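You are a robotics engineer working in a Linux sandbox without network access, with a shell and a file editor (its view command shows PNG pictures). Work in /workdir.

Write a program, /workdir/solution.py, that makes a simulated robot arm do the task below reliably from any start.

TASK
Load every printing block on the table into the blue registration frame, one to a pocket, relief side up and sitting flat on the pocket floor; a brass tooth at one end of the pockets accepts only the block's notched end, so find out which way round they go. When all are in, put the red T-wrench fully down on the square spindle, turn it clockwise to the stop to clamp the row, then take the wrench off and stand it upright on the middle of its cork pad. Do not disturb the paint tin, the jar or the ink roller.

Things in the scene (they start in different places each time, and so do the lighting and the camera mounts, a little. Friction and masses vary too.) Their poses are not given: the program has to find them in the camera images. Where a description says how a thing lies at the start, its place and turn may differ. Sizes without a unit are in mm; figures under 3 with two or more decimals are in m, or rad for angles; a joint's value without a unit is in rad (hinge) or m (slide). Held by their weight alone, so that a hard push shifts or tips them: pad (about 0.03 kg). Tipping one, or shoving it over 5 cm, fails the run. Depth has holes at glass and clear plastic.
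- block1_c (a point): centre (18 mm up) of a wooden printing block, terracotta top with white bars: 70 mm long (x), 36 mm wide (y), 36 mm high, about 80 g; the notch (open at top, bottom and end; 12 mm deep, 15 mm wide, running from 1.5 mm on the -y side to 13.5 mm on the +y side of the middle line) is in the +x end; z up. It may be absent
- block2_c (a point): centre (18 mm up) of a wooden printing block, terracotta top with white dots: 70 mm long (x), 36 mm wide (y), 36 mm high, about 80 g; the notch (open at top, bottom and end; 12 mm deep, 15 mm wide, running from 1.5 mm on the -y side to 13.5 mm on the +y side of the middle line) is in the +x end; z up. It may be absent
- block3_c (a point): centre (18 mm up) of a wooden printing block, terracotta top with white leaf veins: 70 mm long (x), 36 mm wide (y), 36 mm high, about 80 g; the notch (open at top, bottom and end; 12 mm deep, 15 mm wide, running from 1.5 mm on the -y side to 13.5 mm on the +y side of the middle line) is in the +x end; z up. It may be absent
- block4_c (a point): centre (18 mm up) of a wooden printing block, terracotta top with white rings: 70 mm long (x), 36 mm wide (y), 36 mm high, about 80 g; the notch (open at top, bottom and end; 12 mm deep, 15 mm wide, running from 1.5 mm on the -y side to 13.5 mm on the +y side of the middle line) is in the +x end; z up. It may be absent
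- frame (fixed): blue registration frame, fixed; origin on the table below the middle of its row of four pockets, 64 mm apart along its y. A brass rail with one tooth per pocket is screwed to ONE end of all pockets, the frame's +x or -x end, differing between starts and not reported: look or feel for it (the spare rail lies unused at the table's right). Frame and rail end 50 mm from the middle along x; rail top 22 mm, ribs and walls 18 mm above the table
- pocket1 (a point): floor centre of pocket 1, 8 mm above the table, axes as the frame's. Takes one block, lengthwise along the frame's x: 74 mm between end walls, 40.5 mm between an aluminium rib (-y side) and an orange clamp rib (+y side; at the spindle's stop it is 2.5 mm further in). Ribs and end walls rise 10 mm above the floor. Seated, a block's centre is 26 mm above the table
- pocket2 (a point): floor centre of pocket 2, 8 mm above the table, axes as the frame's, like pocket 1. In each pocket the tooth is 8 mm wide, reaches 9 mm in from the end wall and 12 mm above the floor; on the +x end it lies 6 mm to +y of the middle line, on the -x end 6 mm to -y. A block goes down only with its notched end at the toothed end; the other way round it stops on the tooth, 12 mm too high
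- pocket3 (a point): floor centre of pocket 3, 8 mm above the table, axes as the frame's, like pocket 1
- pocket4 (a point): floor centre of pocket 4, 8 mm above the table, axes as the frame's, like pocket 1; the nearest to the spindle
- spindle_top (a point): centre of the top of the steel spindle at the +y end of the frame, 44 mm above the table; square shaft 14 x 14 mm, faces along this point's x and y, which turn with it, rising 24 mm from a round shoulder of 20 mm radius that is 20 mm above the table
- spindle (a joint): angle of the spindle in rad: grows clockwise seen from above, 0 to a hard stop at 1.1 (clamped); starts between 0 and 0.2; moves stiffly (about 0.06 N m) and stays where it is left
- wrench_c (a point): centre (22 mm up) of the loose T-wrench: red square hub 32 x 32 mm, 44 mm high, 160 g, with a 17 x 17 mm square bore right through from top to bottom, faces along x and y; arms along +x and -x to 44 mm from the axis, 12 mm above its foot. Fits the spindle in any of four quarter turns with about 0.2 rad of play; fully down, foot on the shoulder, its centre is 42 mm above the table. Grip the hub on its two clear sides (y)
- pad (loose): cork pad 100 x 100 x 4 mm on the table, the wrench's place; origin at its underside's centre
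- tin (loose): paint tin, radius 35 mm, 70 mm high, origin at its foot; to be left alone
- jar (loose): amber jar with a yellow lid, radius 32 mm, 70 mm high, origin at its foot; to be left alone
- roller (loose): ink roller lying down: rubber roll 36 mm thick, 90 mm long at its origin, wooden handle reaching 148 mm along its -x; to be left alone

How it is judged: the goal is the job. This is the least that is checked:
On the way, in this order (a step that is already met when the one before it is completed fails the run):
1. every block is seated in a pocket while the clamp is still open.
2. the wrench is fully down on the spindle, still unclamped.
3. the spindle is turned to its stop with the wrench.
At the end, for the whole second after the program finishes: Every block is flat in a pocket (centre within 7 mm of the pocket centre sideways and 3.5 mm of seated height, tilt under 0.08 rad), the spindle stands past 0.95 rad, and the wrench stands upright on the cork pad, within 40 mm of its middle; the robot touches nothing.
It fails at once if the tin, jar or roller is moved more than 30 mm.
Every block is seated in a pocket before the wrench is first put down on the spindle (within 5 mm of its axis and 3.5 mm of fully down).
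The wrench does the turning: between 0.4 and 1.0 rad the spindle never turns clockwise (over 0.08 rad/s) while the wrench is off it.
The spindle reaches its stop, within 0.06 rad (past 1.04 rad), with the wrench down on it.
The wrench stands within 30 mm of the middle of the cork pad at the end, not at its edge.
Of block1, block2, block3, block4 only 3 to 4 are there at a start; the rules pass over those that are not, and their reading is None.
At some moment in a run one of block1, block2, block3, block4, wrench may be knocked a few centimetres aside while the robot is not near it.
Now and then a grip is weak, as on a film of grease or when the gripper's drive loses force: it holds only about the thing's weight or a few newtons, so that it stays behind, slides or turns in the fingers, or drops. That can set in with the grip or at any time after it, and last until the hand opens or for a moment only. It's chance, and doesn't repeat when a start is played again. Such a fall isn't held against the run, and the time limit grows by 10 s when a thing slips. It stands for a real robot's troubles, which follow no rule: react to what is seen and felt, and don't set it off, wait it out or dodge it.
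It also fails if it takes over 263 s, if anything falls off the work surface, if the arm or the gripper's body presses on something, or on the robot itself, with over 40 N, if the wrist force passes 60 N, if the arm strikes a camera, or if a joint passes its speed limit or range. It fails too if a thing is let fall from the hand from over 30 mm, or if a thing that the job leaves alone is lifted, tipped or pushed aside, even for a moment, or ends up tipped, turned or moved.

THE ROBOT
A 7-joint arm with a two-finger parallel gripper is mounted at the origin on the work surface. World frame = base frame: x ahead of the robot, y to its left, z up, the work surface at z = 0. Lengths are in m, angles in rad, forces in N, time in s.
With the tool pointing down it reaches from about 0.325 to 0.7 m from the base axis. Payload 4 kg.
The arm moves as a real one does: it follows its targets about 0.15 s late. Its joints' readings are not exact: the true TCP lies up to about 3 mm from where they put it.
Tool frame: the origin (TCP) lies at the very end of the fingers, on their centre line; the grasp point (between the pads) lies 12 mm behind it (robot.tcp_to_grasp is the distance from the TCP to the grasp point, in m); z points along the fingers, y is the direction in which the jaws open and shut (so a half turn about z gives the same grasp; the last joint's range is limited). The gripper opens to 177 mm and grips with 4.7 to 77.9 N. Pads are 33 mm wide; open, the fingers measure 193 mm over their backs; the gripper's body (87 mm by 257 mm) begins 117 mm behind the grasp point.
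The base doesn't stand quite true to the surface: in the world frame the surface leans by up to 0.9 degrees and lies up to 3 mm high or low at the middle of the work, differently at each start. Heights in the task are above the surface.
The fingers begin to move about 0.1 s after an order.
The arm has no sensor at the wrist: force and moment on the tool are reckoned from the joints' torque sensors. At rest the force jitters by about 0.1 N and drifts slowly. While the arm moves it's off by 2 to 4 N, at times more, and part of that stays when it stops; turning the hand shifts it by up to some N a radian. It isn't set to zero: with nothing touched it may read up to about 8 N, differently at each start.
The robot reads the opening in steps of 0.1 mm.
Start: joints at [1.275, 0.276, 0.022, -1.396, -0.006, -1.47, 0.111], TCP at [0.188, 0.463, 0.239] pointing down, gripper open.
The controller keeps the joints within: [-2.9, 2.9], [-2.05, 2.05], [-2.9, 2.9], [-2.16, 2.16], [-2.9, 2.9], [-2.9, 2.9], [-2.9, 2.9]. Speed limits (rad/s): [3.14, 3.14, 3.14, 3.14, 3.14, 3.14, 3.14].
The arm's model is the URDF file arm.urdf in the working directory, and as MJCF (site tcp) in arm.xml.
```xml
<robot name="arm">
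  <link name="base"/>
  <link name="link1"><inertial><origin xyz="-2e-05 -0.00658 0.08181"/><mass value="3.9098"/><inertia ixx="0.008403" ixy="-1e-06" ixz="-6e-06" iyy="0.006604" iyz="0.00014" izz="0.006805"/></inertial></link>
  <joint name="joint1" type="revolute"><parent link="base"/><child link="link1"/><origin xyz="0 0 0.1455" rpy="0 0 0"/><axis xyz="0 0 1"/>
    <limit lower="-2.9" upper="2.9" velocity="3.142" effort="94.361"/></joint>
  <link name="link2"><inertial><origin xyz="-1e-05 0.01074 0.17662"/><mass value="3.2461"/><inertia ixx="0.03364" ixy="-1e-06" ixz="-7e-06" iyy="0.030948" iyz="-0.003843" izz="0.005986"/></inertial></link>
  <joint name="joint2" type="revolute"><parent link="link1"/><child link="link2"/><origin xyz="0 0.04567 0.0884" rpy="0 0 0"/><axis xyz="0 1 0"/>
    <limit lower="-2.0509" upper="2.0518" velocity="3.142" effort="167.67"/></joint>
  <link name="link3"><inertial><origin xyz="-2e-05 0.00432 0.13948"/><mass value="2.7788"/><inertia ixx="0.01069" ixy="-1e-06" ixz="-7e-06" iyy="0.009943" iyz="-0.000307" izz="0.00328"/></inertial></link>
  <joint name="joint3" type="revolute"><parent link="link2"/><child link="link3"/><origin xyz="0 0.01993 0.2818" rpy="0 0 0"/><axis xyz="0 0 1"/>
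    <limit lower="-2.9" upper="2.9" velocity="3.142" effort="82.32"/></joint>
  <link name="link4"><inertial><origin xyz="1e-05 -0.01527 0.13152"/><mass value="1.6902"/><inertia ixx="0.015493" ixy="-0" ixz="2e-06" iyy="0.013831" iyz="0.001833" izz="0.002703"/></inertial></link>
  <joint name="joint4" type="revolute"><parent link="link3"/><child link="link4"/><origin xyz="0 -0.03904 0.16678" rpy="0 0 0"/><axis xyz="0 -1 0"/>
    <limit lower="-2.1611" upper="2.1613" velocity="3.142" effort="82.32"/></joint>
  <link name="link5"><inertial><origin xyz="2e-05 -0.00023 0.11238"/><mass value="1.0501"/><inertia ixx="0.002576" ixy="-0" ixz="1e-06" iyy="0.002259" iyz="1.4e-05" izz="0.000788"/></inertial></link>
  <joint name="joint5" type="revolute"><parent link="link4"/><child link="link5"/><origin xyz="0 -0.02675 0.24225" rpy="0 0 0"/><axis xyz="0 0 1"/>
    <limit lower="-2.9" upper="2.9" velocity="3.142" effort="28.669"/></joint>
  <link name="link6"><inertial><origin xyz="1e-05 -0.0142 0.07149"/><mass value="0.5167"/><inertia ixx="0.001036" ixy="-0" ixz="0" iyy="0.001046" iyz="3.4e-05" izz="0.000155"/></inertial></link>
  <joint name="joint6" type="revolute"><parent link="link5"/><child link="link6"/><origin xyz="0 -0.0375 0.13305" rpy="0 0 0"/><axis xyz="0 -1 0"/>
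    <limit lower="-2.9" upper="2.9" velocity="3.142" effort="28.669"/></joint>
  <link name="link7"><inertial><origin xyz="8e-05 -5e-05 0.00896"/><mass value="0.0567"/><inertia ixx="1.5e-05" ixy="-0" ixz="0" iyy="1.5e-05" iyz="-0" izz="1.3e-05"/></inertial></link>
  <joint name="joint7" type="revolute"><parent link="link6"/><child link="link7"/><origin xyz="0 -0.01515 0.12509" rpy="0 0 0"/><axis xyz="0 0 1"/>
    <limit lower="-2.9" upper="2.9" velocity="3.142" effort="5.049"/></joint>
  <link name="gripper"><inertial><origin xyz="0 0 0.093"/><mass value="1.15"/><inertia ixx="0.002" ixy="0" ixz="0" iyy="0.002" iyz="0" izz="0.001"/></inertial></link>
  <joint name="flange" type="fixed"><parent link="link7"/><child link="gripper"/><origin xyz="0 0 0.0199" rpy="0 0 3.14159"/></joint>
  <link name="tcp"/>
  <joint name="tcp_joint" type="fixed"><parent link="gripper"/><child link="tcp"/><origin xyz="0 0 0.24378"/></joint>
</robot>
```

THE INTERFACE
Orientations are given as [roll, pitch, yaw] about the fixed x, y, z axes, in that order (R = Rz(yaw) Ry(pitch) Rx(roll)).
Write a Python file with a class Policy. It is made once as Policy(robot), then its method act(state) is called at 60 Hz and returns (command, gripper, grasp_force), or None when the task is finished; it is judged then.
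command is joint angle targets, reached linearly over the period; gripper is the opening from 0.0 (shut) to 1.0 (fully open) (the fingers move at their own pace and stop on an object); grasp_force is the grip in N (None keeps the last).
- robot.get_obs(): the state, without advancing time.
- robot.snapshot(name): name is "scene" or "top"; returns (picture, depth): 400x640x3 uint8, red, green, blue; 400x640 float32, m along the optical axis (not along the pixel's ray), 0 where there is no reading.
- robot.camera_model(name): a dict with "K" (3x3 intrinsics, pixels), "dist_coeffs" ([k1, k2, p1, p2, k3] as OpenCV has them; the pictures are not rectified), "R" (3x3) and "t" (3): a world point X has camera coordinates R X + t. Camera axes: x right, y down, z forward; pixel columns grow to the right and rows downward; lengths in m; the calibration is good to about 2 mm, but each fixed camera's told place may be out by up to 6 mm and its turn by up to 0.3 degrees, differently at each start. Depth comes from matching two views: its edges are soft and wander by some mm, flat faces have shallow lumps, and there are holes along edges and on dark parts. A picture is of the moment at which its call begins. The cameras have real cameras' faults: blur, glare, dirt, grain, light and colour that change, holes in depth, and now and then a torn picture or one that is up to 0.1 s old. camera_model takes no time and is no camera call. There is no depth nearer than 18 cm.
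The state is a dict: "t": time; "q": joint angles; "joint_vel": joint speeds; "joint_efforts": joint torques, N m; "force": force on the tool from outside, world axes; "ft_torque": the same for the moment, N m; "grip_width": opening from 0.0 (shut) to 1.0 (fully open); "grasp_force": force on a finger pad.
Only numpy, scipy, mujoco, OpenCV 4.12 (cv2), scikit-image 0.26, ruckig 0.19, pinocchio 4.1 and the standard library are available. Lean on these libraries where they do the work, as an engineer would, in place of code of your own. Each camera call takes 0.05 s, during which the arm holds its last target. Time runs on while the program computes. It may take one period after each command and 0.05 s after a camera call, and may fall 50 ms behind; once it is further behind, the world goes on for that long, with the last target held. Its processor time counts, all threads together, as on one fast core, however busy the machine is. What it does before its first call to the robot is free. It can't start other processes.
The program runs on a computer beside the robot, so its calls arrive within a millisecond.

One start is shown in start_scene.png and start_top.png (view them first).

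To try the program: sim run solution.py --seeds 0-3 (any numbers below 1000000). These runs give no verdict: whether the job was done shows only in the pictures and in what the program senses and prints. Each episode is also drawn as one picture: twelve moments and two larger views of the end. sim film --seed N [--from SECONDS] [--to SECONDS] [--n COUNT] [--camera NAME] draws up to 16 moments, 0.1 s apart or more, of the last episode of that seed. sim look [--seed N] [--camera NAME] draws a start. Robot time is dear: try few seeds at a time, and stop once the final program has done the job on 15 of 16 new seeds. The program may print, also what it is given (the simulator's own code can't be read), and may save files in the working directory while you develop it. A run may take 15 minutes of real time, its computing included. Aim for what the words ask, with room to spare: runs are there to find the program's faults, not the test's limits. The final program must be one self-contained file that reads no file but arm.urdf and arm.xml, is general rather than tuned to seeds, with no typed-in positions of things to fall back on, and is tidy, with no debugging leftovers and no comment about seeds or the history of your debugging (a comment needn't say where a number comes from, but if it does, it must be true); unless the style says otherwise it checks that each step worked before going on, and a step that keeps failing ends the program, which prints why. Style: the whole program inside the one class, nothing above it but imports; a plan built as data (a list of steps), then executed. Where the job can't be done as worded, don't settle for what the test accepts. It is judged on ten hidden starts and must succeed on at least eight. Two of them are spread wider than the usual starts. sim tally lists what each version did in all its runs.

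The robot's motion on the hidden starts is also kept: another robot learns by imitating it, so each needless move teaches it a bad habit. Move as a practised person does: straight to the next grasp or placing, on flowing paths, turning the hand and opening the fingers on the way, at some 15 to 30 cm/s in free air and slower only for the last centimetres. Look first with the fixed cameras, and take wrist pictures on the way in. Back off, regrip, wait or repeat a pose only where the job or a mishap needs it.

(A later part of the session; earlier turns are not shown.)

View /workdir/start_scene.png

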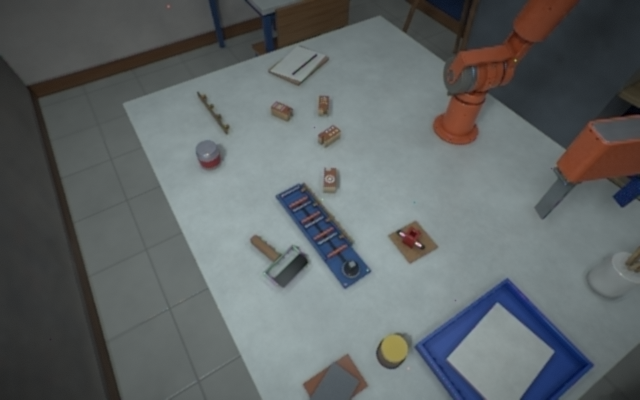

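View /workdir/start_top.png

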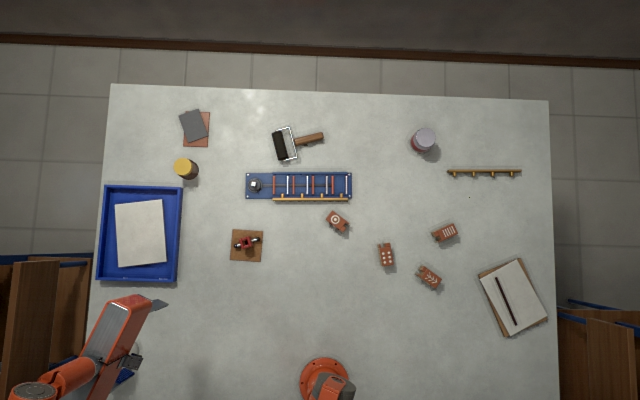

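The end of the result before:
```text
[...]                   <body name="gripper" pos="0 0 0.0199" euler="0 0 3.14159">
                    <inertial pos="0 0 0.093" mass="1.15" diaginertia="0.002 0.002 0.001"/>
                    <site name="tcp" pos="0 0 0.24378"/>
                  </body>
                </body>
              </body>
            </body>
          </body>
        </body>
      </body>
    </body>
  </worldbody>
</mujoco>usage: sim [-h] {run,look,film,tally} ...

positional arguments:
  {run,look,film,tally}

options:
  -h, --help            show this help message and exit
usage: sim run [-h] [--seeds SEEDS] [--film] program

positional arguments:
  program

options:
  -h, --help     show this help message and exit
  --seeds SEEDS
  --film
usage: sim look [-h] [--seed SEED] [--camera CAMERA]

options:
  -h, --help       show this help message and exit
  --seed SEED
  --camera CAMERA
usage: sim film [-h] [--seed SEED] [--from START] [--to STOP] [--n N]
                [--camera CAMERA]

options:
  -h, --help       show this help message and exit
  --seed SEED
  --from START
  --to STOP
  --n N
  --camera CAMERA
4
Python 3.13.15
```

```bash
cd /workdir; mkdir -p data dev; ls pics; cat > dev/grab.py <<'E'
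import numpy as np, pickle, time, os
class Policy:
    def __init__(s, robot):
        s.r=robot
    def act(s, st):
        d={'st':st}
        for n in ('top','scene'):
            d[n]=dict(cam=s.r.camera_model(n), shots=[s.r.snapshot(n) for _ in range(6)])
        k=len(os.listdir('/workdir/data'))
        name='/workdir/data/g_%.6f.pkl'%d['top']['cam']['t'][0]
        pickle.dump(d,open(name,'wb'))
        print(name, st, d['top']['cam'], d['scene']['cam'], [a for a in dir(s.r) if a[0]!='_'], s.r.tcp_to_grasp)
        return None
E
time sim run dev/grab.py --seeds 0-7; ls data pics; sim tally
```

```text
seed 0: ran (1.9 s)
  peaks (forces smoothed over 0.04 s; joint_speed as a share of its limit): {'wrist_N': 0.02, 'joint_speed': 0.0}
  printed:
    /workdir/data/g_0.016318.pkl {'t': 0.0, 'q': array([ 1.27631972,  0.27984129,  0.02612752, -1.39632984, -0.00397211,
           -1.46778933,  0.1117184 ]), 'joint_vel': array([-8.49955147e-04, -1.67450259e-05, -6.69405879e-04,  1.05697729e-03,
            5.28342525e-04,  1.58782247e-03,  1.48294776e-04]), 'joint_efforts': array([  0.56371724, -22.84144319,  -0.53567111,  15.4943385 ,
            -0.6382085 ,  -0.46259289,  -0.08762143]), 'force': array([ 1.64150105,  1.12561432, -1.75595007]), 'ft_torque': array([ 0.13728896, -0.34978896, -0.09633444]), 'grasp_force': 0.0, 'grip_width': 1.0003325817361892} {'K': array([[381.9,   0. , 325.7],
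           [  0. , 381.9, 201.8],
           [  0. ,   0. ,   1. ]]), 'dist_coeffs': array([0., 0., 0., 0., 0.]), 'R': array([[-0.00733718, -0.99995215, -0.00647041],
           [-0.99308517,  0.00804465, -0.11712014],
           [ 0.11716658,  0.00556634, -0.99309668]]), 't': array([0.01631844, 0.57082356, 1.17170473])} {'K': array([[365.28888889,   0.        , 319.5       ],
           [  0.        , 365.28888889, 199.5       ],
           [  0.        ,   0.        ,   1.        ]]), 'dist_coeffs': array([-0.05,  0.06,  0.  ,  0.  ,  0.  ]), 'R': array([[-0.84052333,  0.54163007,  0.01254594],
           [ 0.44053171,  0.69674768, -0.56610465],
           [-0.31536066, -0.47029728, -0.8242379 ]]), 't': array([ 0.44824863, -0.23309695,  1.28953649])} ['IKError', 'camera_model', 'get_obs', 'snapshot', 'tcp_to_grasp'] 0.0115
seed 1: ran (1.9 s)
  peaks (forces smoothed over 0.04 s; joint_speed as a share of its limit): {'wrist_N': 0.72, 'joint_speed': 0.0}
  printed:
    /workdir/data/g_0.038551.pkl {'t': 0.0, 'q': array([ 1.27675901,  0.27976592,  0.02616243, -1.40003158, -0.00400726,
           -1.46787309,  0.11089955]), 'joint_vel': array([-0.00117288,  0.00420316,  0.00197044, -0.00266833,  0.00391998,
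            0.00080444,  0.000191  ]), 'joint_efforts': array([ -0.06738762, -21.22024829,  -0.4466659 ,  12.39098646,
            -1.06228639,   0.47126335,  -0.1030273 ]), 'force': array([-0.39303621, -2.51998027, -0.49183426]), 'ft_torque': array([-0.09395113,  0.02629103, -0.1039147 ]), 'grasp_force': 0.0, 'grip_width': 1.0003325817361892} {'K': array([[381.9,   0. , 325.7],
           [  0. , 381.9, 201.8],
           [  0. ,   0. ,   1. ]]), 'dist_coeffs': array([0., 0., 0., 0., 0.]), 'R': array([[-2.00759953e-02, -9.99795773e-01, -2.31651404e-03],
           [-9.93281601e-01,  2.02091971e-02, -1.13944062e-01],
           [ 1.13967606e-01,  1.34103270e-05, -9.93484466e-01]]), 't': array([0.03855069, 0.56650258, 1.19379239])} {'K': array([[365.28888889,   0.        , 319.5       ],
           [  0.        , 365.28888889, 199.5       ],
           [  0.        ,   0.        ,   1.        ]]), 'dist_coeffs': array([-0.05,  0.06,  0.  ,  0.  ,  0.  ]), 'R': array([[-0.82224519,  0.56894971,  0.01445958],
           [ 0.45825956,  0.67691491, -0.57600727],
           [-0.33750708, -0.46699296, -0.81731667]]), 't': array([ 0.43507209, -0.25530802,  1.25872722])} ['IKError', 'camera_model', 'get_obs', 'snapshot', 'tcp_to_grasp'] 0.0115
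seed 2: ran (1.9 s)
  peaks (forces smoothed over 0.04 s; joint_speed as a share of its limit): {'wrist_N': 0.01, 'joint_speed': 0.0}
  printed:
    /workdir/data/g_0.004503.pkl {'t': 0.0, 'q': array([ 1.27550394,  0.27987566,  0.02609213, -1.39633329, -0.00614761,
           -1.46771611,  0.11205005]), 'joint_vel': array([5.74553983e-04, 4.44789076e-04, 6.54806428e-04, 3.24647038e-05,
           1.83259110e-04, 1.76166736e-04, 4.27548643e-04]), 'joint_efforts': array([-1.15641280e-01, -2.28579226e+01, -1.18473884e+00,  1.59856046e+01,
           -1.84896407e+00, -1.31091012e-01,  2.02274818e-02]), 'force': array([-0.14087391,  0.22933912, -1.8919676 ]), 'ft_torque': array([0.06024185, 0.12783047, 0.00730945]), 'grasp_force': 0.0, 'grip_width': 1.0003325817361892} {'K': array([[381.9,   0. , 325.7],
           [  0. , 381.9, 201.8],
           [  0. ,   0. ,   1. ]]), 'dist_coeffs': array([0., 0., 0., 0., 0.]), 'R': array([[ 0.01447683, -0.99977585,  0.01544899],
           [-0.99209027, -0.01628883, -0.12446517],
           [ 0.12468892, -0.01352493, -0.9921037 ]]), 't': array([0.00450343, 0.57319234, 1.19165456])} {'K': array([[365.28888889,   0.        , 319.5       ],
           [  0.        , 365.28888889, 199.5       ],
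           [  0.        ,   0.        ,   1.        ]]), 'dist_coeffs': array([-0.05,  0.06,  0.  ,  0.  ,  0.  ]), 'R': array([[-0.8308231 ,  0.55642834, -0.01097622],
           [ 0.45928128,  0.67436402, -0.57818152],
           [-0.31431462, -0.48540774, -0.81583433]]), 't': array([ 0.46484789, -0.24631226,  1.28359108])} ['IKError', 'camera_model', 'get_obs', 'snapshot', 'tcp_to_grasp'] 0.0115
seed 3: ran (1.9 s)
  peaks (forces smoothed over 0.04 s; joint_speed as a share of its limit): {'wrist_N': 0.29, 'joint_speed': 0.0}
  printed:
    /workdir/data/g_0.025365.pkl {'t': 0.0, 'q': array([ 1.27301846,  0.27574472,  0.02595569, -1.39631172, -0.00413486,
           -1.46776271,  0.11353261]), 'joint_vel': array([-0.00158593,  0.00014526, -0.00127644,  0.00019057, -0.001251  ,
           -0.00089804,  0.00043002]), 'joint_efforts': array([ 7.87488146e-01, -2.81488619e+01, -4.93125869e-01,  1.42592496e+01,
           -6.33772307e-01, -3.85069706e-01,  7.37784446e-03]), 'force': array([0.97119587, 0.95439215, 1.9624643 ]), 'ft_torque': array([ 0.12465396, -0.11209196, -0.01666006]), 'grasp_force': 0.0, 'grip_width': 1.0003325817361892} {'K': array([[381.9,   0. , 325.7],
           [  0. , 381.9, 201.8],
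           [  0. ,   0. ,   1. ]]), 'dist_coeffs': array([0., 0., 0., 0., 0.]), 'R': array([[ 0.02347597, -0.9996583 , -0.01149632],
           [-0.99392862, -0.02210187, -0.10778406],
           [ 0.10749314,  0.01395686, -0.99410786]]), 't': array([0.02536496, 0.55044247, 1.19835389])} {'K': array([[365.28888889,   0.        , 319.5       ],
           [  0.        , 365.28888889, 199.5       ],
           [  0.        ,   0.        ,   1.        ]]), 'dist_coeffs': array([-0.05,  0.06,  0.  ,  0.  ,  0.  ]), 'R': array([[-0.83055738,  0.5567221 , -0.01532755],
           [ 0.46533574,  0.67857356, -0.5683314 ],
           [-0.30600178, -0.47916429, -0.82265697]]), 't': array([ 0.46406125, -0.25043995,  1.27097466])} ['IKError', 'camera_model', 'get_obs', 'snapshot', 'tcp_to_grasp'] 0.0115
seed 4: ran (1.9 s)
  peaks (forces smoothed over 0.04 s; joint_speed as a share of its limit): {'wrist_N': 0.33, 'joint_speed': 0.0}
  printed:
    /workdir/data/g_0.025366.pkl {'t': 0.0, 'q': array([ 1.2768473 ,  0.27984229,  0.02616054, -1.39630827, -0.0060683 ,
           -1.46783643,  0.11123979]), 'joint_vel': array([-4.88939310e-04, -5.97263079e-04, -8.29113075e-04,  7.92924091e-04,
           -1.50383964e-03,  5.86941026e-05, -1.87526301e-03]), 'joint_efforts': array([ -1.53472394, -21.48537041,  -2.03892391,  16.29691378,
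            -2.59782038,   0.65353562,  -0.20527511]), 'force': array([-3.50386979, -1.16480389, -0.55878141]), 'ft_torque': array([-0.13387675,  0.53133882, -0.20170209]), 'grasp_force': 0.0, 'grip_width': 1.0003325817361892} {'K': array([[381.9,   0. , 325.7],
           [  0. , 381.9, 201.8],
           [  0. ,   0. ,   1. ]]), 'dist_coeffs': array([0., 0., 0., 0., 0.]), 'R': array([[ 0.01185056, -0.99986662, -0.01123901],
           [-0.99269412, -0.01041436, -0.1202078 ],
           [ 0.12007472,  0.01258142, -0.99268513]]), 't': array([0.02536553, 0.57213975, 1.19637865])} {'K': array([[365.28888889,   0.        , 319.5       ],
           [  0.        , 365.28888889, 199.5       ],
           [  0.        ,   0.        ,   1.        ]]), 'dist_coeffs': array([-0.05,  0.06,  0.  ,  0.  ,  0.  ]), 'R': array([[-0.81369447,  0.581289  ,  0.00209883],
           [ 0.46574061,  0.65410063, -0.5960185 ],
           [-0.34783184, -0.48399945, -0.80296796]]), 't': array([ 0.41765875, -0.24622967,  1.30932663])} ['IKError', 'camera_model', 'get_obs', 'snapshot', 'tcp_to_grasp'] 0.0115
seed 5: ran (1.9 s)
  peaks (forces smoothed over 0.04 s; joint_speed as a share of its limit): {'wrist_N': 0.02, 'joint_speed': 0.0}
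  printed:
    /workdir/data/g_0.024195.pkl {'t': 0.0, 'q': array([ 1.27586124,  0.2757148 ,  0.02605839, -1.39636358, -0.00397265,
           -1.46777255,  0.1115511 ]), 'joint_vel': array([-0.00042234, -0.00122106,  0.00046089,  0.00027354,  0.00066798,
           -0.00056321, -0.00071022]), 'joint_efforts': array([ -0.2359104 , -29.39426589,  -1.1618086 ,  16.04055236,
            -1.07942722,   0.37791477,   0.19258597]), 'force': array([-0.58661271, -1.01678916, -0.50405639]), 'ft_torque': array([-0.29025203,  0.08143652,  0.18170042]), 'grasp_force': 0.0, 'grip_width': 1.0003325817361892} {'K': array([[381.9,   0. , 325.7],
           [  0. , 381.9, 201.8],
           [  0. ,   0. ,   1. ]]), 'dist_coeffs': array([0., 0., 0., 0., 0.]), 'R': array([[-0.01614771, -0.99986292,  0.00365835],
           [-0.99350089,  0.01563244, -0.1127458 ],
           [ 0.11267316, -0.00545516, -0.99361713]]), 't': array([0.02419492, 0.55882878, 1.18398892])} {'K': array([[365.28888889,   0.        , 319.5       ],
           [  0.        , 365.28888889, 199.5       ],
           [  0.        ,   0.        ,   1.        ]]), 'dist_coeffs': array([-0.05,  0.06,  0.  ,  0.  ,  0.  ]), 'R': array([[-0.8581378 ,  0.51295791,  0.02176477],
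           [ 0.41184707,  0.71306149, -0.56738462],
           [-0.30656405, -0.47793043, -0.82316523]]), 't': array([ 0.48449136, -0.21497423,  1.26616005])} ['IKError', 'camera_model', 'get_obs', 'snapshot', 'tcp_to_grasp'] 0.0115
seed 6: ran (1.9 s)
  peaks (forces smoothed over 0.04 s; joint_speed as a share of its limit): {'wrist_N': 0.33, 'joint_speed': 0.0}
  printed:
    /workdir/data/g_0.002447.pkl {'t': 0.0, 'q': array([ 1.27688854,  0.27981413,  0.02615256, -1.39635754, -0.00400079,
           -1.46775831,  0.11098699]), 'joint_vel': array([ 2.92746619e-03, -1.22369962e-03,  2.50785346e-03,  1.04591973e-03,
            5.16234016e-03,  3.07950024e-04,  3.16433292e-05]), 'joint_efforts': array([ -0.78296154, -21.7516917 ,  -1.72440768,  14.69943897,
            -1.09127421,  -0.5716484 ,   0.23586631]), 'force': array([0.25035735, 2.14198297, 0.07066497]), 'ft_torque': array([ 0.30964181, -0.04119379,  0.22677813]), 'grasp_force': 0.0, 'grip_width': 1.0003325817361892} {'K': array([[381.9,   0. , 325.7],
           [  0. , 381.9, 201.8],
           [  0. ,   0. ,   1. ]]), 'dist_coeffs': array([0., 0., 0., 0., 0.]), 'R': array([[ 1.27139509e-02, -9.99919141e-01,  2.59260223e-04],
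           [-9.95749524e-01, -1.26845872e-02, -9.12249266e-02],
           [ 9.12208389e-02,  9.01670997e-04, -9.95830279e-01]]), 't': array([0.00244731, 0.57412015, 1.19861504])} {'K': array([[365.28888889,   0.        , 319.5       ],
           [  0.        , 365.28888889, 199.5       ],
           [  0.        ,   0.        ,   1.        ]]), 'dist_coeffs': array([-0.05,  0.06,  0.  ,  0.  ,  0.  ]), 'R': array([[-0.83188187,  0.55485465,  0.01043416],
           [ 0.45102449,  0.6869273 , -0.56983138],
           [-0.32334109, -0.46932633, -0.8216954 ]]), 't': array([ 0.44528146, -0.24653008,  1.28554282])} ['IKError', 'camera_model', 'get_obs', 'snapshot', 'tcp_to_grasp'] 0.0115
seed 7: ran (1.9 s)
  peaks (forces smoothed over 0.04 s; joint_speed as a share of its limit): {'wrist_N': 0.1, 'joint_speed': 0.0}
  printed:
    /workdir/data/g_0.019788.pkl {'t': 0.0, 'q': array([ 1.27314377,  0.27574987,  0.02600468, -1.39637207, -0.0040269 ,
           -1.46768032,  0.11289016]), 'joint_vel': array([-2.10919395e-03, -4.45047111e-05, -5.14158025e-04, -1.39619447e-04,
            6.05282871e-04,  8.71818436e-04,  5.09753250e-04]), 'joint_efforts': array([ 6.96696255e-01, -2.90624577e+01, -3.18603838e-01,  1.57271778e+01,
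           -7.53534071e-01,  2.59356688e-01,  7.36353730e-03]), 'force': array([ 0.57717253, -1.38360066, -0.0881768 ]), 'ft_torque': array([-0.1703764 , -0.0639487 ,  0.00330213]), 'grasp_force': 0.0, 'grip_width': 1.0003325817361892} {'K': array([[381.9,   0. , 325.7],
           [  0. , 381.9, 201.8],
           [  0. ,   0. ,   1. ]]), 'dist_coeffs': array([0., 0., 0., 0., 0.]), 'R': array([[ 0.0298347 , -0.99925637, -0.02442529],
           [-0.99018805, -0.0262088 , -0.13726151],
           [ 0.13651928,  0.02828079, -0.99023365]]), 't': array([0.01978761, 0.56540423, 1.16649405])} {'K': array([[365.28888889,   0.        , 319.5       ],
           [  0.        , 365.28888889, 199.5       ],
           [  0.        ,   0.        ,   1.        ]]), 'dist_coeffs': array([-0.05,  0.06,  0.  ,  0.  ,  0.  ]), 'R': array([[-0.83556751,  0.54925253, -0.01219   ],
           [ 0.45666034,  0.68203117, -0.57122222],
           [-0.30543129, -0.48286141, -0.82070493]]), 't': array([ 0.46320531, -0.23624799,  1.24078983])} ['IKError', 'camera_model', 'get_obs', 'snapshot', 'tcp_to_grasp'] 0.0115
8 run
data:
g_0.002447.pkl
g_0.004503.pkl
g_0.016318.pkl
g_0.019788.pkl
g_0.024195.pkl
g_0.025365.pkl
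g_0.025366.pkl
g_0.038551.pkl

pics:
version 1, dev/grab.py: 8 runs, on seeds 0-7; peak wrist force 1 N, highest fall 0 mm, largest shift of a thing to be left alone 0 mm
The program as it stands hasn't run.

real	0m15.917s
user	0m0.029s
sys	0m0.009s
```

```bash
cd /workdir/data; i=0; for n in 016318 038551 004503 025365 025366 024195 002447 019788; do mv g_0.$n.pkl s$i.pkl; i=$((i+1)); done; cd ..
cat > dev/v1.py <<'E'
import pickle,numpy as np,cv2
ims=[]
for i in range(8):
    d=pickle.load(open(f'data/s{i}.pkl','rb'))
    ims.append(d['top']['shots'][0][0][70:400,70:570])
cv2.imwrite('pics/all.png',np.vstack([np.hstack(ims[k:k+3]+[ims[0]*0]*(k==6)) for k in (0,3,6)])[...,::-1])
d=pickle.load(open('data/s0.pkl','rb'))
rows=[]
for n,(x0,x1,y0,y1) in (('top',(220,470,160,300)),('scene',(230,480,90,295))):
    S=d[n]['shots']
    im=np.mean([s[0] for s in S],0).astype(np.uint8)
    c=d[n]['cam'];D=S[0][1]
    v,u=np.mgrid[:400,:640]
    p=cv2.undistortPoints(np.stack([u,v],-1).reshape(-1,1,2).astype(float),c['K'],c['dist_coeffs']).reshape(400,640,2)
    X=(np.dstack([p,np.ones((400,640))])*D[...,None]-c['t'])@c['R']
    z=cv2.applyColorMap(np.clip((X[...,2]+.015)/.07*255,0,255).astype(np.uint8),cv2.COLORMAP_TURBO);z[D==0]=0
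    rows.append(np.hstack([cv2.resize(a[y0:y1,x0:x1],None,fx=4,fy=4,interpolation=cv2.INTER_CUBIC) for a in (im[...,::-1],z)]))
cv2.imwrite('pics/z.png',np.vstack(rows))
E
python3 dev/v1.py
```

View /workdir/pics/all.png

View /workdir/pics/z.png

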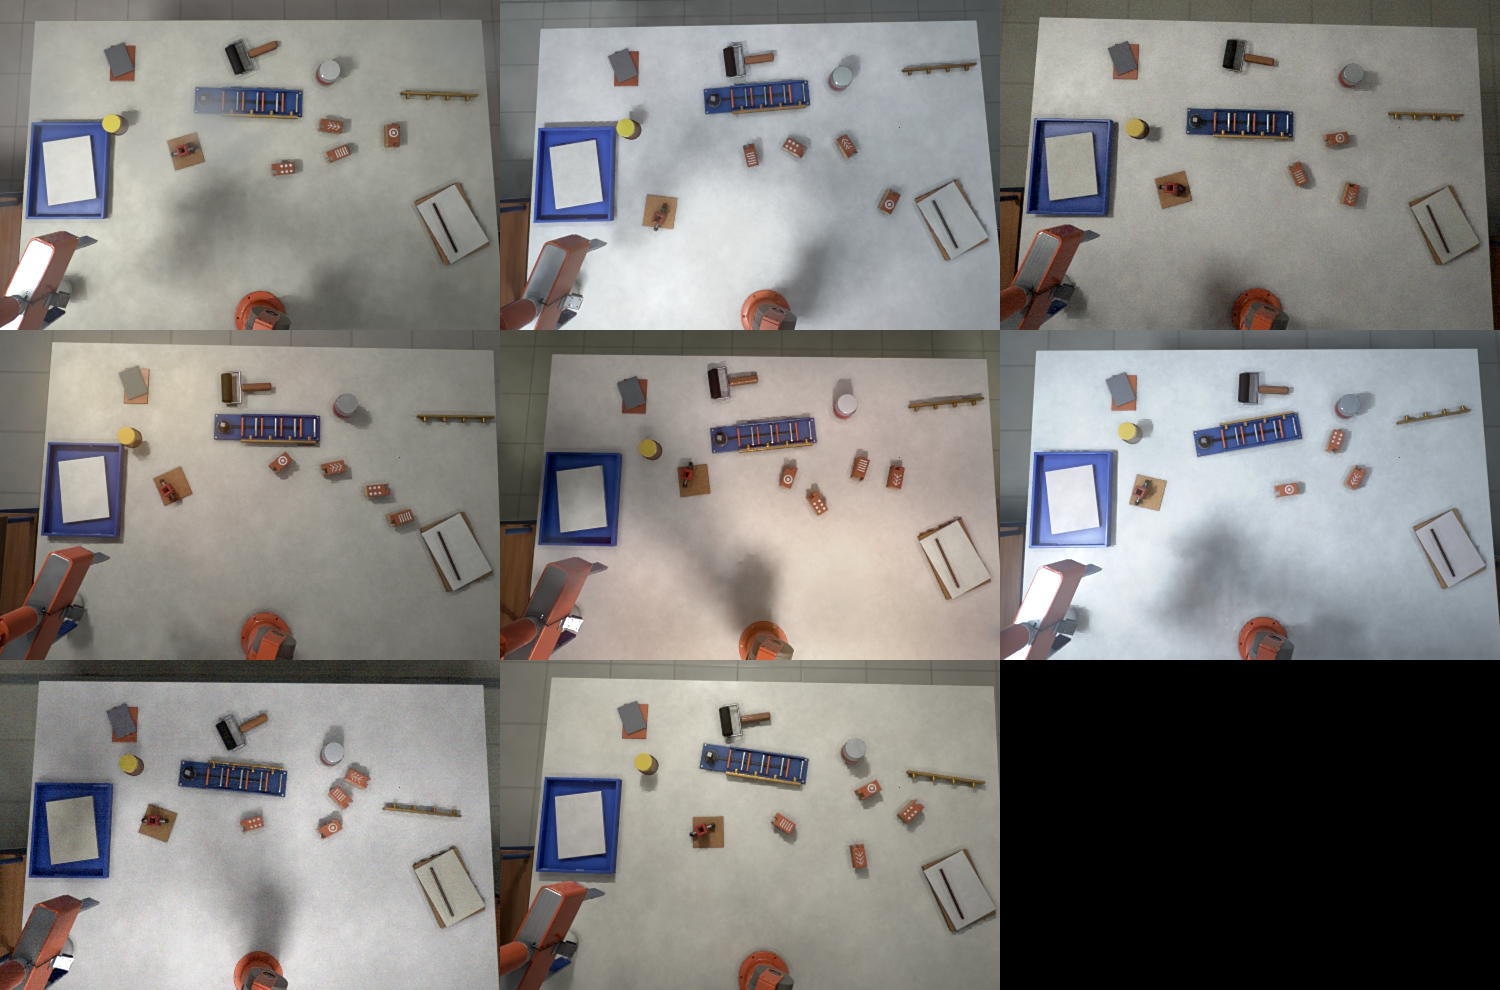

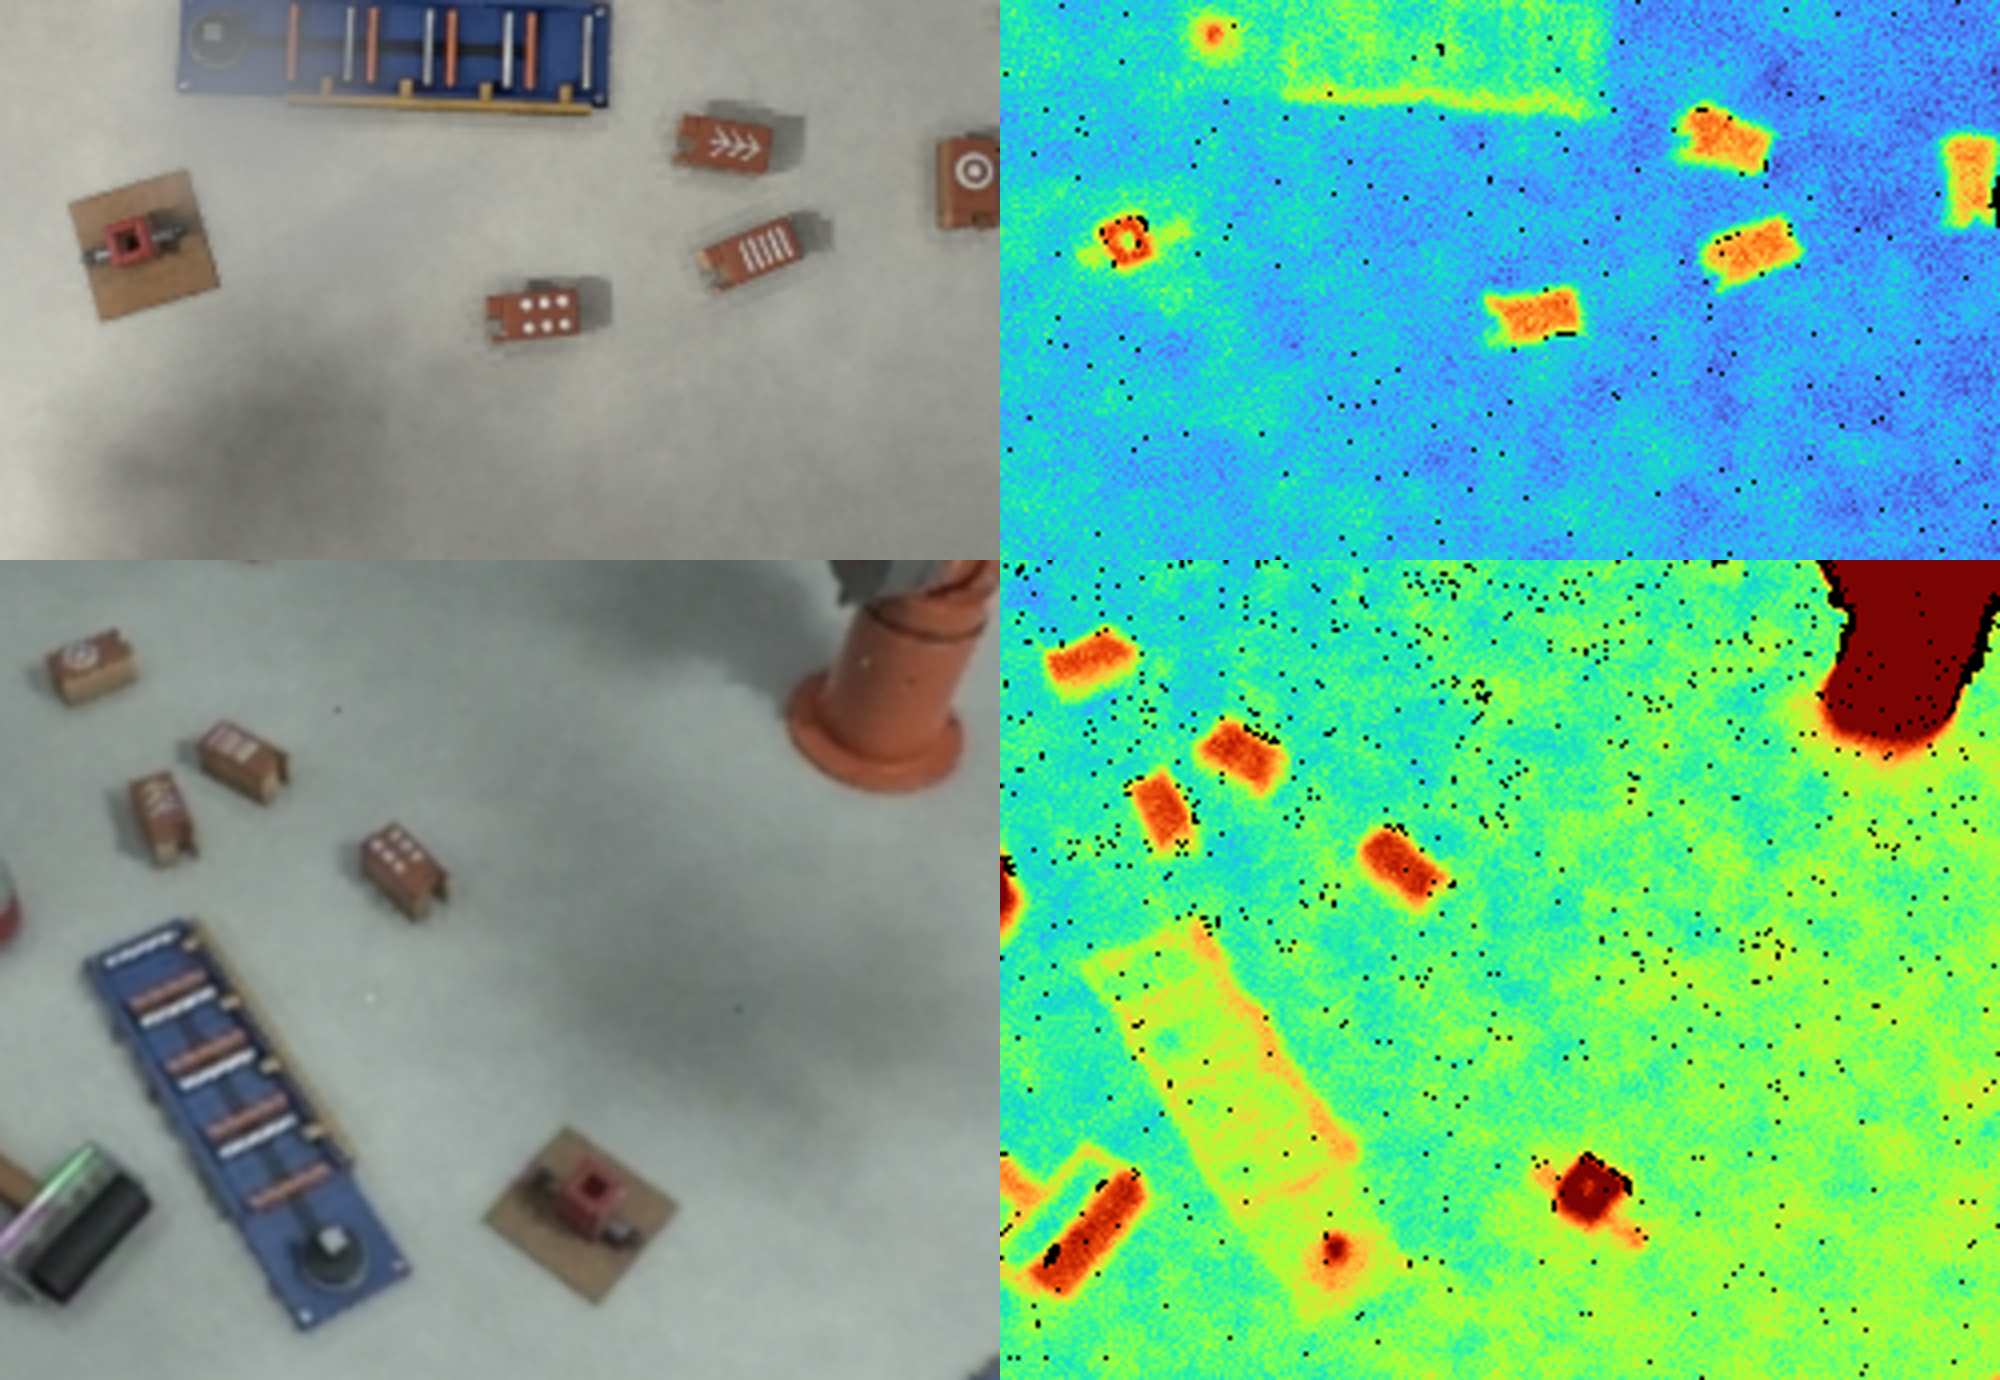

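```bash
cd /workdir; cat > dev/lib.py <<'E'
import pickle,numpy as np,cv2
def load(i): return pickle.load(open(f'/workdir/data/s{i}.pkl','rb'))
def rays(c):
    v,u=np.mgrid[:400,:640]
    p=cv2.undistortPoints(np.stack([u,v],-1).reshape(-1,1,2).astype(float),c['K'],c['dist_coeffs']).reshape(400,640,2)
    return np.dstack([p,np.ones((400,640))])
def cloud(c,D): return (rays(c)*D[...,None]-c['t'])@c['R']
def mdepth(S):
    D=np.array([s[1] for s in S]);return D.sum(0)/np.maximum((D>0).sum(0),1)
def plane(X):
    P=X.reshape(-1,3);P=P[(P[:,0]>.15)&(P[:,0]<.8)&(abs(P[:,1])<.5)&(abs(P[:,2])<.04)]
    A=np.c_[P[:,:2],np.ones(len(P))];k=np.ones(len(P),bool)
    for th in (.015,.008,.005,.004,.004):
        w=np.linalg.lstsq(A[k],P[k,2],rcond=None)[0];r=P[:,2]-A@w;k=abs(r)<th
    return w,r[k].std()
def proj(c,P):
    Y=P@c['R'].T+c['t'];p=Y[...,:2]/Y[...,2:];r=(p**2).sum(-1,keepdims=True);k=c['dist_coeffs']
    return p*(1+k[0]*r+k[1]*r*r)*c['K'][0,0]+c['K'][:2,2]
def ortho(c,im,w,pose,h,hx,hy,res):
    x,y=np.meshgrid(np.arange(hx,-hx-1e-9,-res),np.arange(hy,-hy-1e-9,-res),indexing='ij')
    cs,sn=np.cos(pose[2]),np.sin(pose[2]);X=pose[0]+cs*x-sn*y;Y=pose[1]+sn*x+cs*y
    p=proj(c,np.dstack([X,Y,w[0]*X+w[1]*Y+w[2]+h])).astype(np.float32)
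    return cv2.remap(im,p,None,cv2.INTER_CUBIC)
E
cat > dev/v2.py <<'E'
from lib import *
np.set_printoptions(precision=2,suppress=True)
rows=[];res=[]
for i in range(8):
    d=load(i);row=[]
    for n in ('top','scene'):
        c=d[n]['cam'];S=d[n]['shots'];X=cloud(c,mdepth(S));w,s=plane(X)
        print(i,n,w*1e3,(w@[.5,0,1])*1e3,s*1e3,-c['t']@c['R']*1e3,[round(float(s[0].mean()),1) for s in S])
        im=np.median([s[0] for s in S],0).astype(np.uint8)
        if i<4: res.append(cv2.applyColorMap(np.clip((X[...,2]-X[...,:2]@w[:2]-w[2]+.005)/.01*255,0,255).astype(np.uint8),cv2.COLORMAP_TURBO))
        if n=='top':
            f=im.astype(float);m=(f[...,2]>1.3*f[...,0]+5)&(abs(X[...,1])<.32)&(X[...,0]>.4)&(X[...,0]<.75)
            (cx,cy),(a,b),an=cv2.minAreaRect((X[m][:,:2]*1e3).astype(np.float32))
            an=(an+45)%90-45;pose=(cx/1e3,cy/1e3,np.radians(an));print(pose,a,b)
        row.append(ortho(c,im,w,pose,.018,.07,.19,.0004))
    rows.append(np.hstack(row))
cv2.imwrite('/workdir/pics/z.png',np.vstack([rows[k] for k in (1,2,5,6)])[...,::-1])
cv2.imwrite('/workdir/pics/y.png',np.vstack([np.hstack(res[k:k+2]) for k in (0,2,4)]))
E
python3 dev/v2.py
```

View /workdir/pics/z.png

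View /workdir/pics/y.png

```text
0 top [-0.95 10.04  2.78] 2.3047805957754988 1.692229836389511 [ 429.71    5.2  1230.58] [121.8, 116.5, 109.3, 126.1, 126.1, 126.1]
(0.645916259765625, -0.0128985595703125, np.float64(0.5803800331998783)) 341.7520446777344 267.3839416503906
0 scene [-4.56 11.69 15.88] 13.596357348180781 1.6549156253337607 [886.12 526.09 925.3 ] [106.7, 107.8, 108.1, 106.6, 109.5, 107.3]
1 top [-13.53   4.43  10.14] 3.3766901686964665 1.705060700652213 [ 427.42   27.08 1250.65] [129.6, 125.2, 141.7, 129.6, 129.6, 129.6]
(0.58142724609375, 0.016844573974609374, np.float64(0.05363946404577491)) 306.4804992675781 347.22125244140625
1 scene [-11.94   2.64  -1.04] -7.013707175481426 1.5916581181392833 [899.56 513.1  875.43] [92.5, 92.3, 92.1, 92.5, 91.8, 92.3]
2 top [ 6.18 11.11 -0.4 ] 2.69128235267984 1.7234479452879146 [ 420.01   29.96 1253.52] [101.1, 101.5, 97.4, 101.0, 102.2, 101.4]
(0.53521826171875, 0.06633244323730468, np.float64(-0.006023138279377709)) 345.9057312011719 229.97967529296875
2 scene [  3.09  16.04 -11.29] -9.739811107196212 1.619373793616564 [902.78 530.51 909.89] [95.4, 95.7, 95.2, 95.6, 95.2, 95.3]
3 top [14.82  1.46 -7.59] -0.18413206670742696 1.743941951361131 [ 417.69   20.8  1250.91] [108.8, 116.7, 113.0, 116.4, 118.7, 116.4]
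(0.627827880859375, -0.03296995544433594, np.float64(0.5125801130356642)) 313.5250244140625 299.8280944824219
3 scene [ 16.13   2.48 -10.6 ] -2.538145011535327 1.6129189946494527 [890.89 520.59 910.36] [98.3, 98.5, 97.9, 98.4, 97.9, 98.1]
4 top [-10.31  -2.83  -0.17] -5.320333523831197 1.7590825161862356 [ 424.     16.27 1256.69] [116.0, 122.1, 103.4, 121.2, 123.7, 122.0]
(0.6426336059570312, 0.033150100708007814, np.float64(-0.6199389609270516)) 281.5212097167969 336.2748718261719
4 scene [-11.42  -1.59  10.66] 4.950873945442881 1.6410557221159305 [909.95 551.99 903.71] [95.6, 96.2, 96.3, 95.6, 97.0, 95.9]
5 top [-0.26 13.49 -4.57] -4.703399385912403 1.7133535901726176 [ 422.18   21.91 1239.35] [138.9, 147.8, 145.1, 125.9, 145.1, 145.1]
(0.5601802978515625, 0.02592742919921875, np.float64(0.15619150174546187)) 273.8817138671875 349.5313720703125
5 scene [-2.08 11.19 -0.42] -1.4588213082542558 1.6030994450626885 [892.46 509.9  909.74] [89.0, 89.0, 89.3, 89.0, 89.3, 89.3]
6 top [-9.51 -1.67 13.16] 8.403812337217891 1.7072468790050586 [ 462.31    8.65 1245.99] [122.1, 121.5, 121.1, 134.1, 120.2, 129.4]
(0.6195886840820313, 0.08374737548828125, np.float64(-0.4973308193443568)) 342.6185302734375 204.7950897216797
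6 scene [-8.8   2.54  2.39] -2.0066677227453535 1.6152081339905127 [897.28 525.62 911.2 ] [101.9, 101.9, 102.0, 102.0, 101.9, 102.0]
7 top [11.04 11.66 -7.69] -2.1735020756885812 1.738419501672495 [ 400.02    1.6  1233.19] [122.6, 118.9, 121.4, 114.6, 123.4, 121.4]
(0.5577562255859375, 0.05758955383300781, np.float64(-0.10782193831543857)) 345.6771240234375 301.59600830078125
7 scene [ 4.11 13.42  0.  ] 2.0575245860667946 1.530080071443504 [873.9  505.84 889.02] [76.9, 76.8, 77.0, 76.9, 77.0, 77.0]
```

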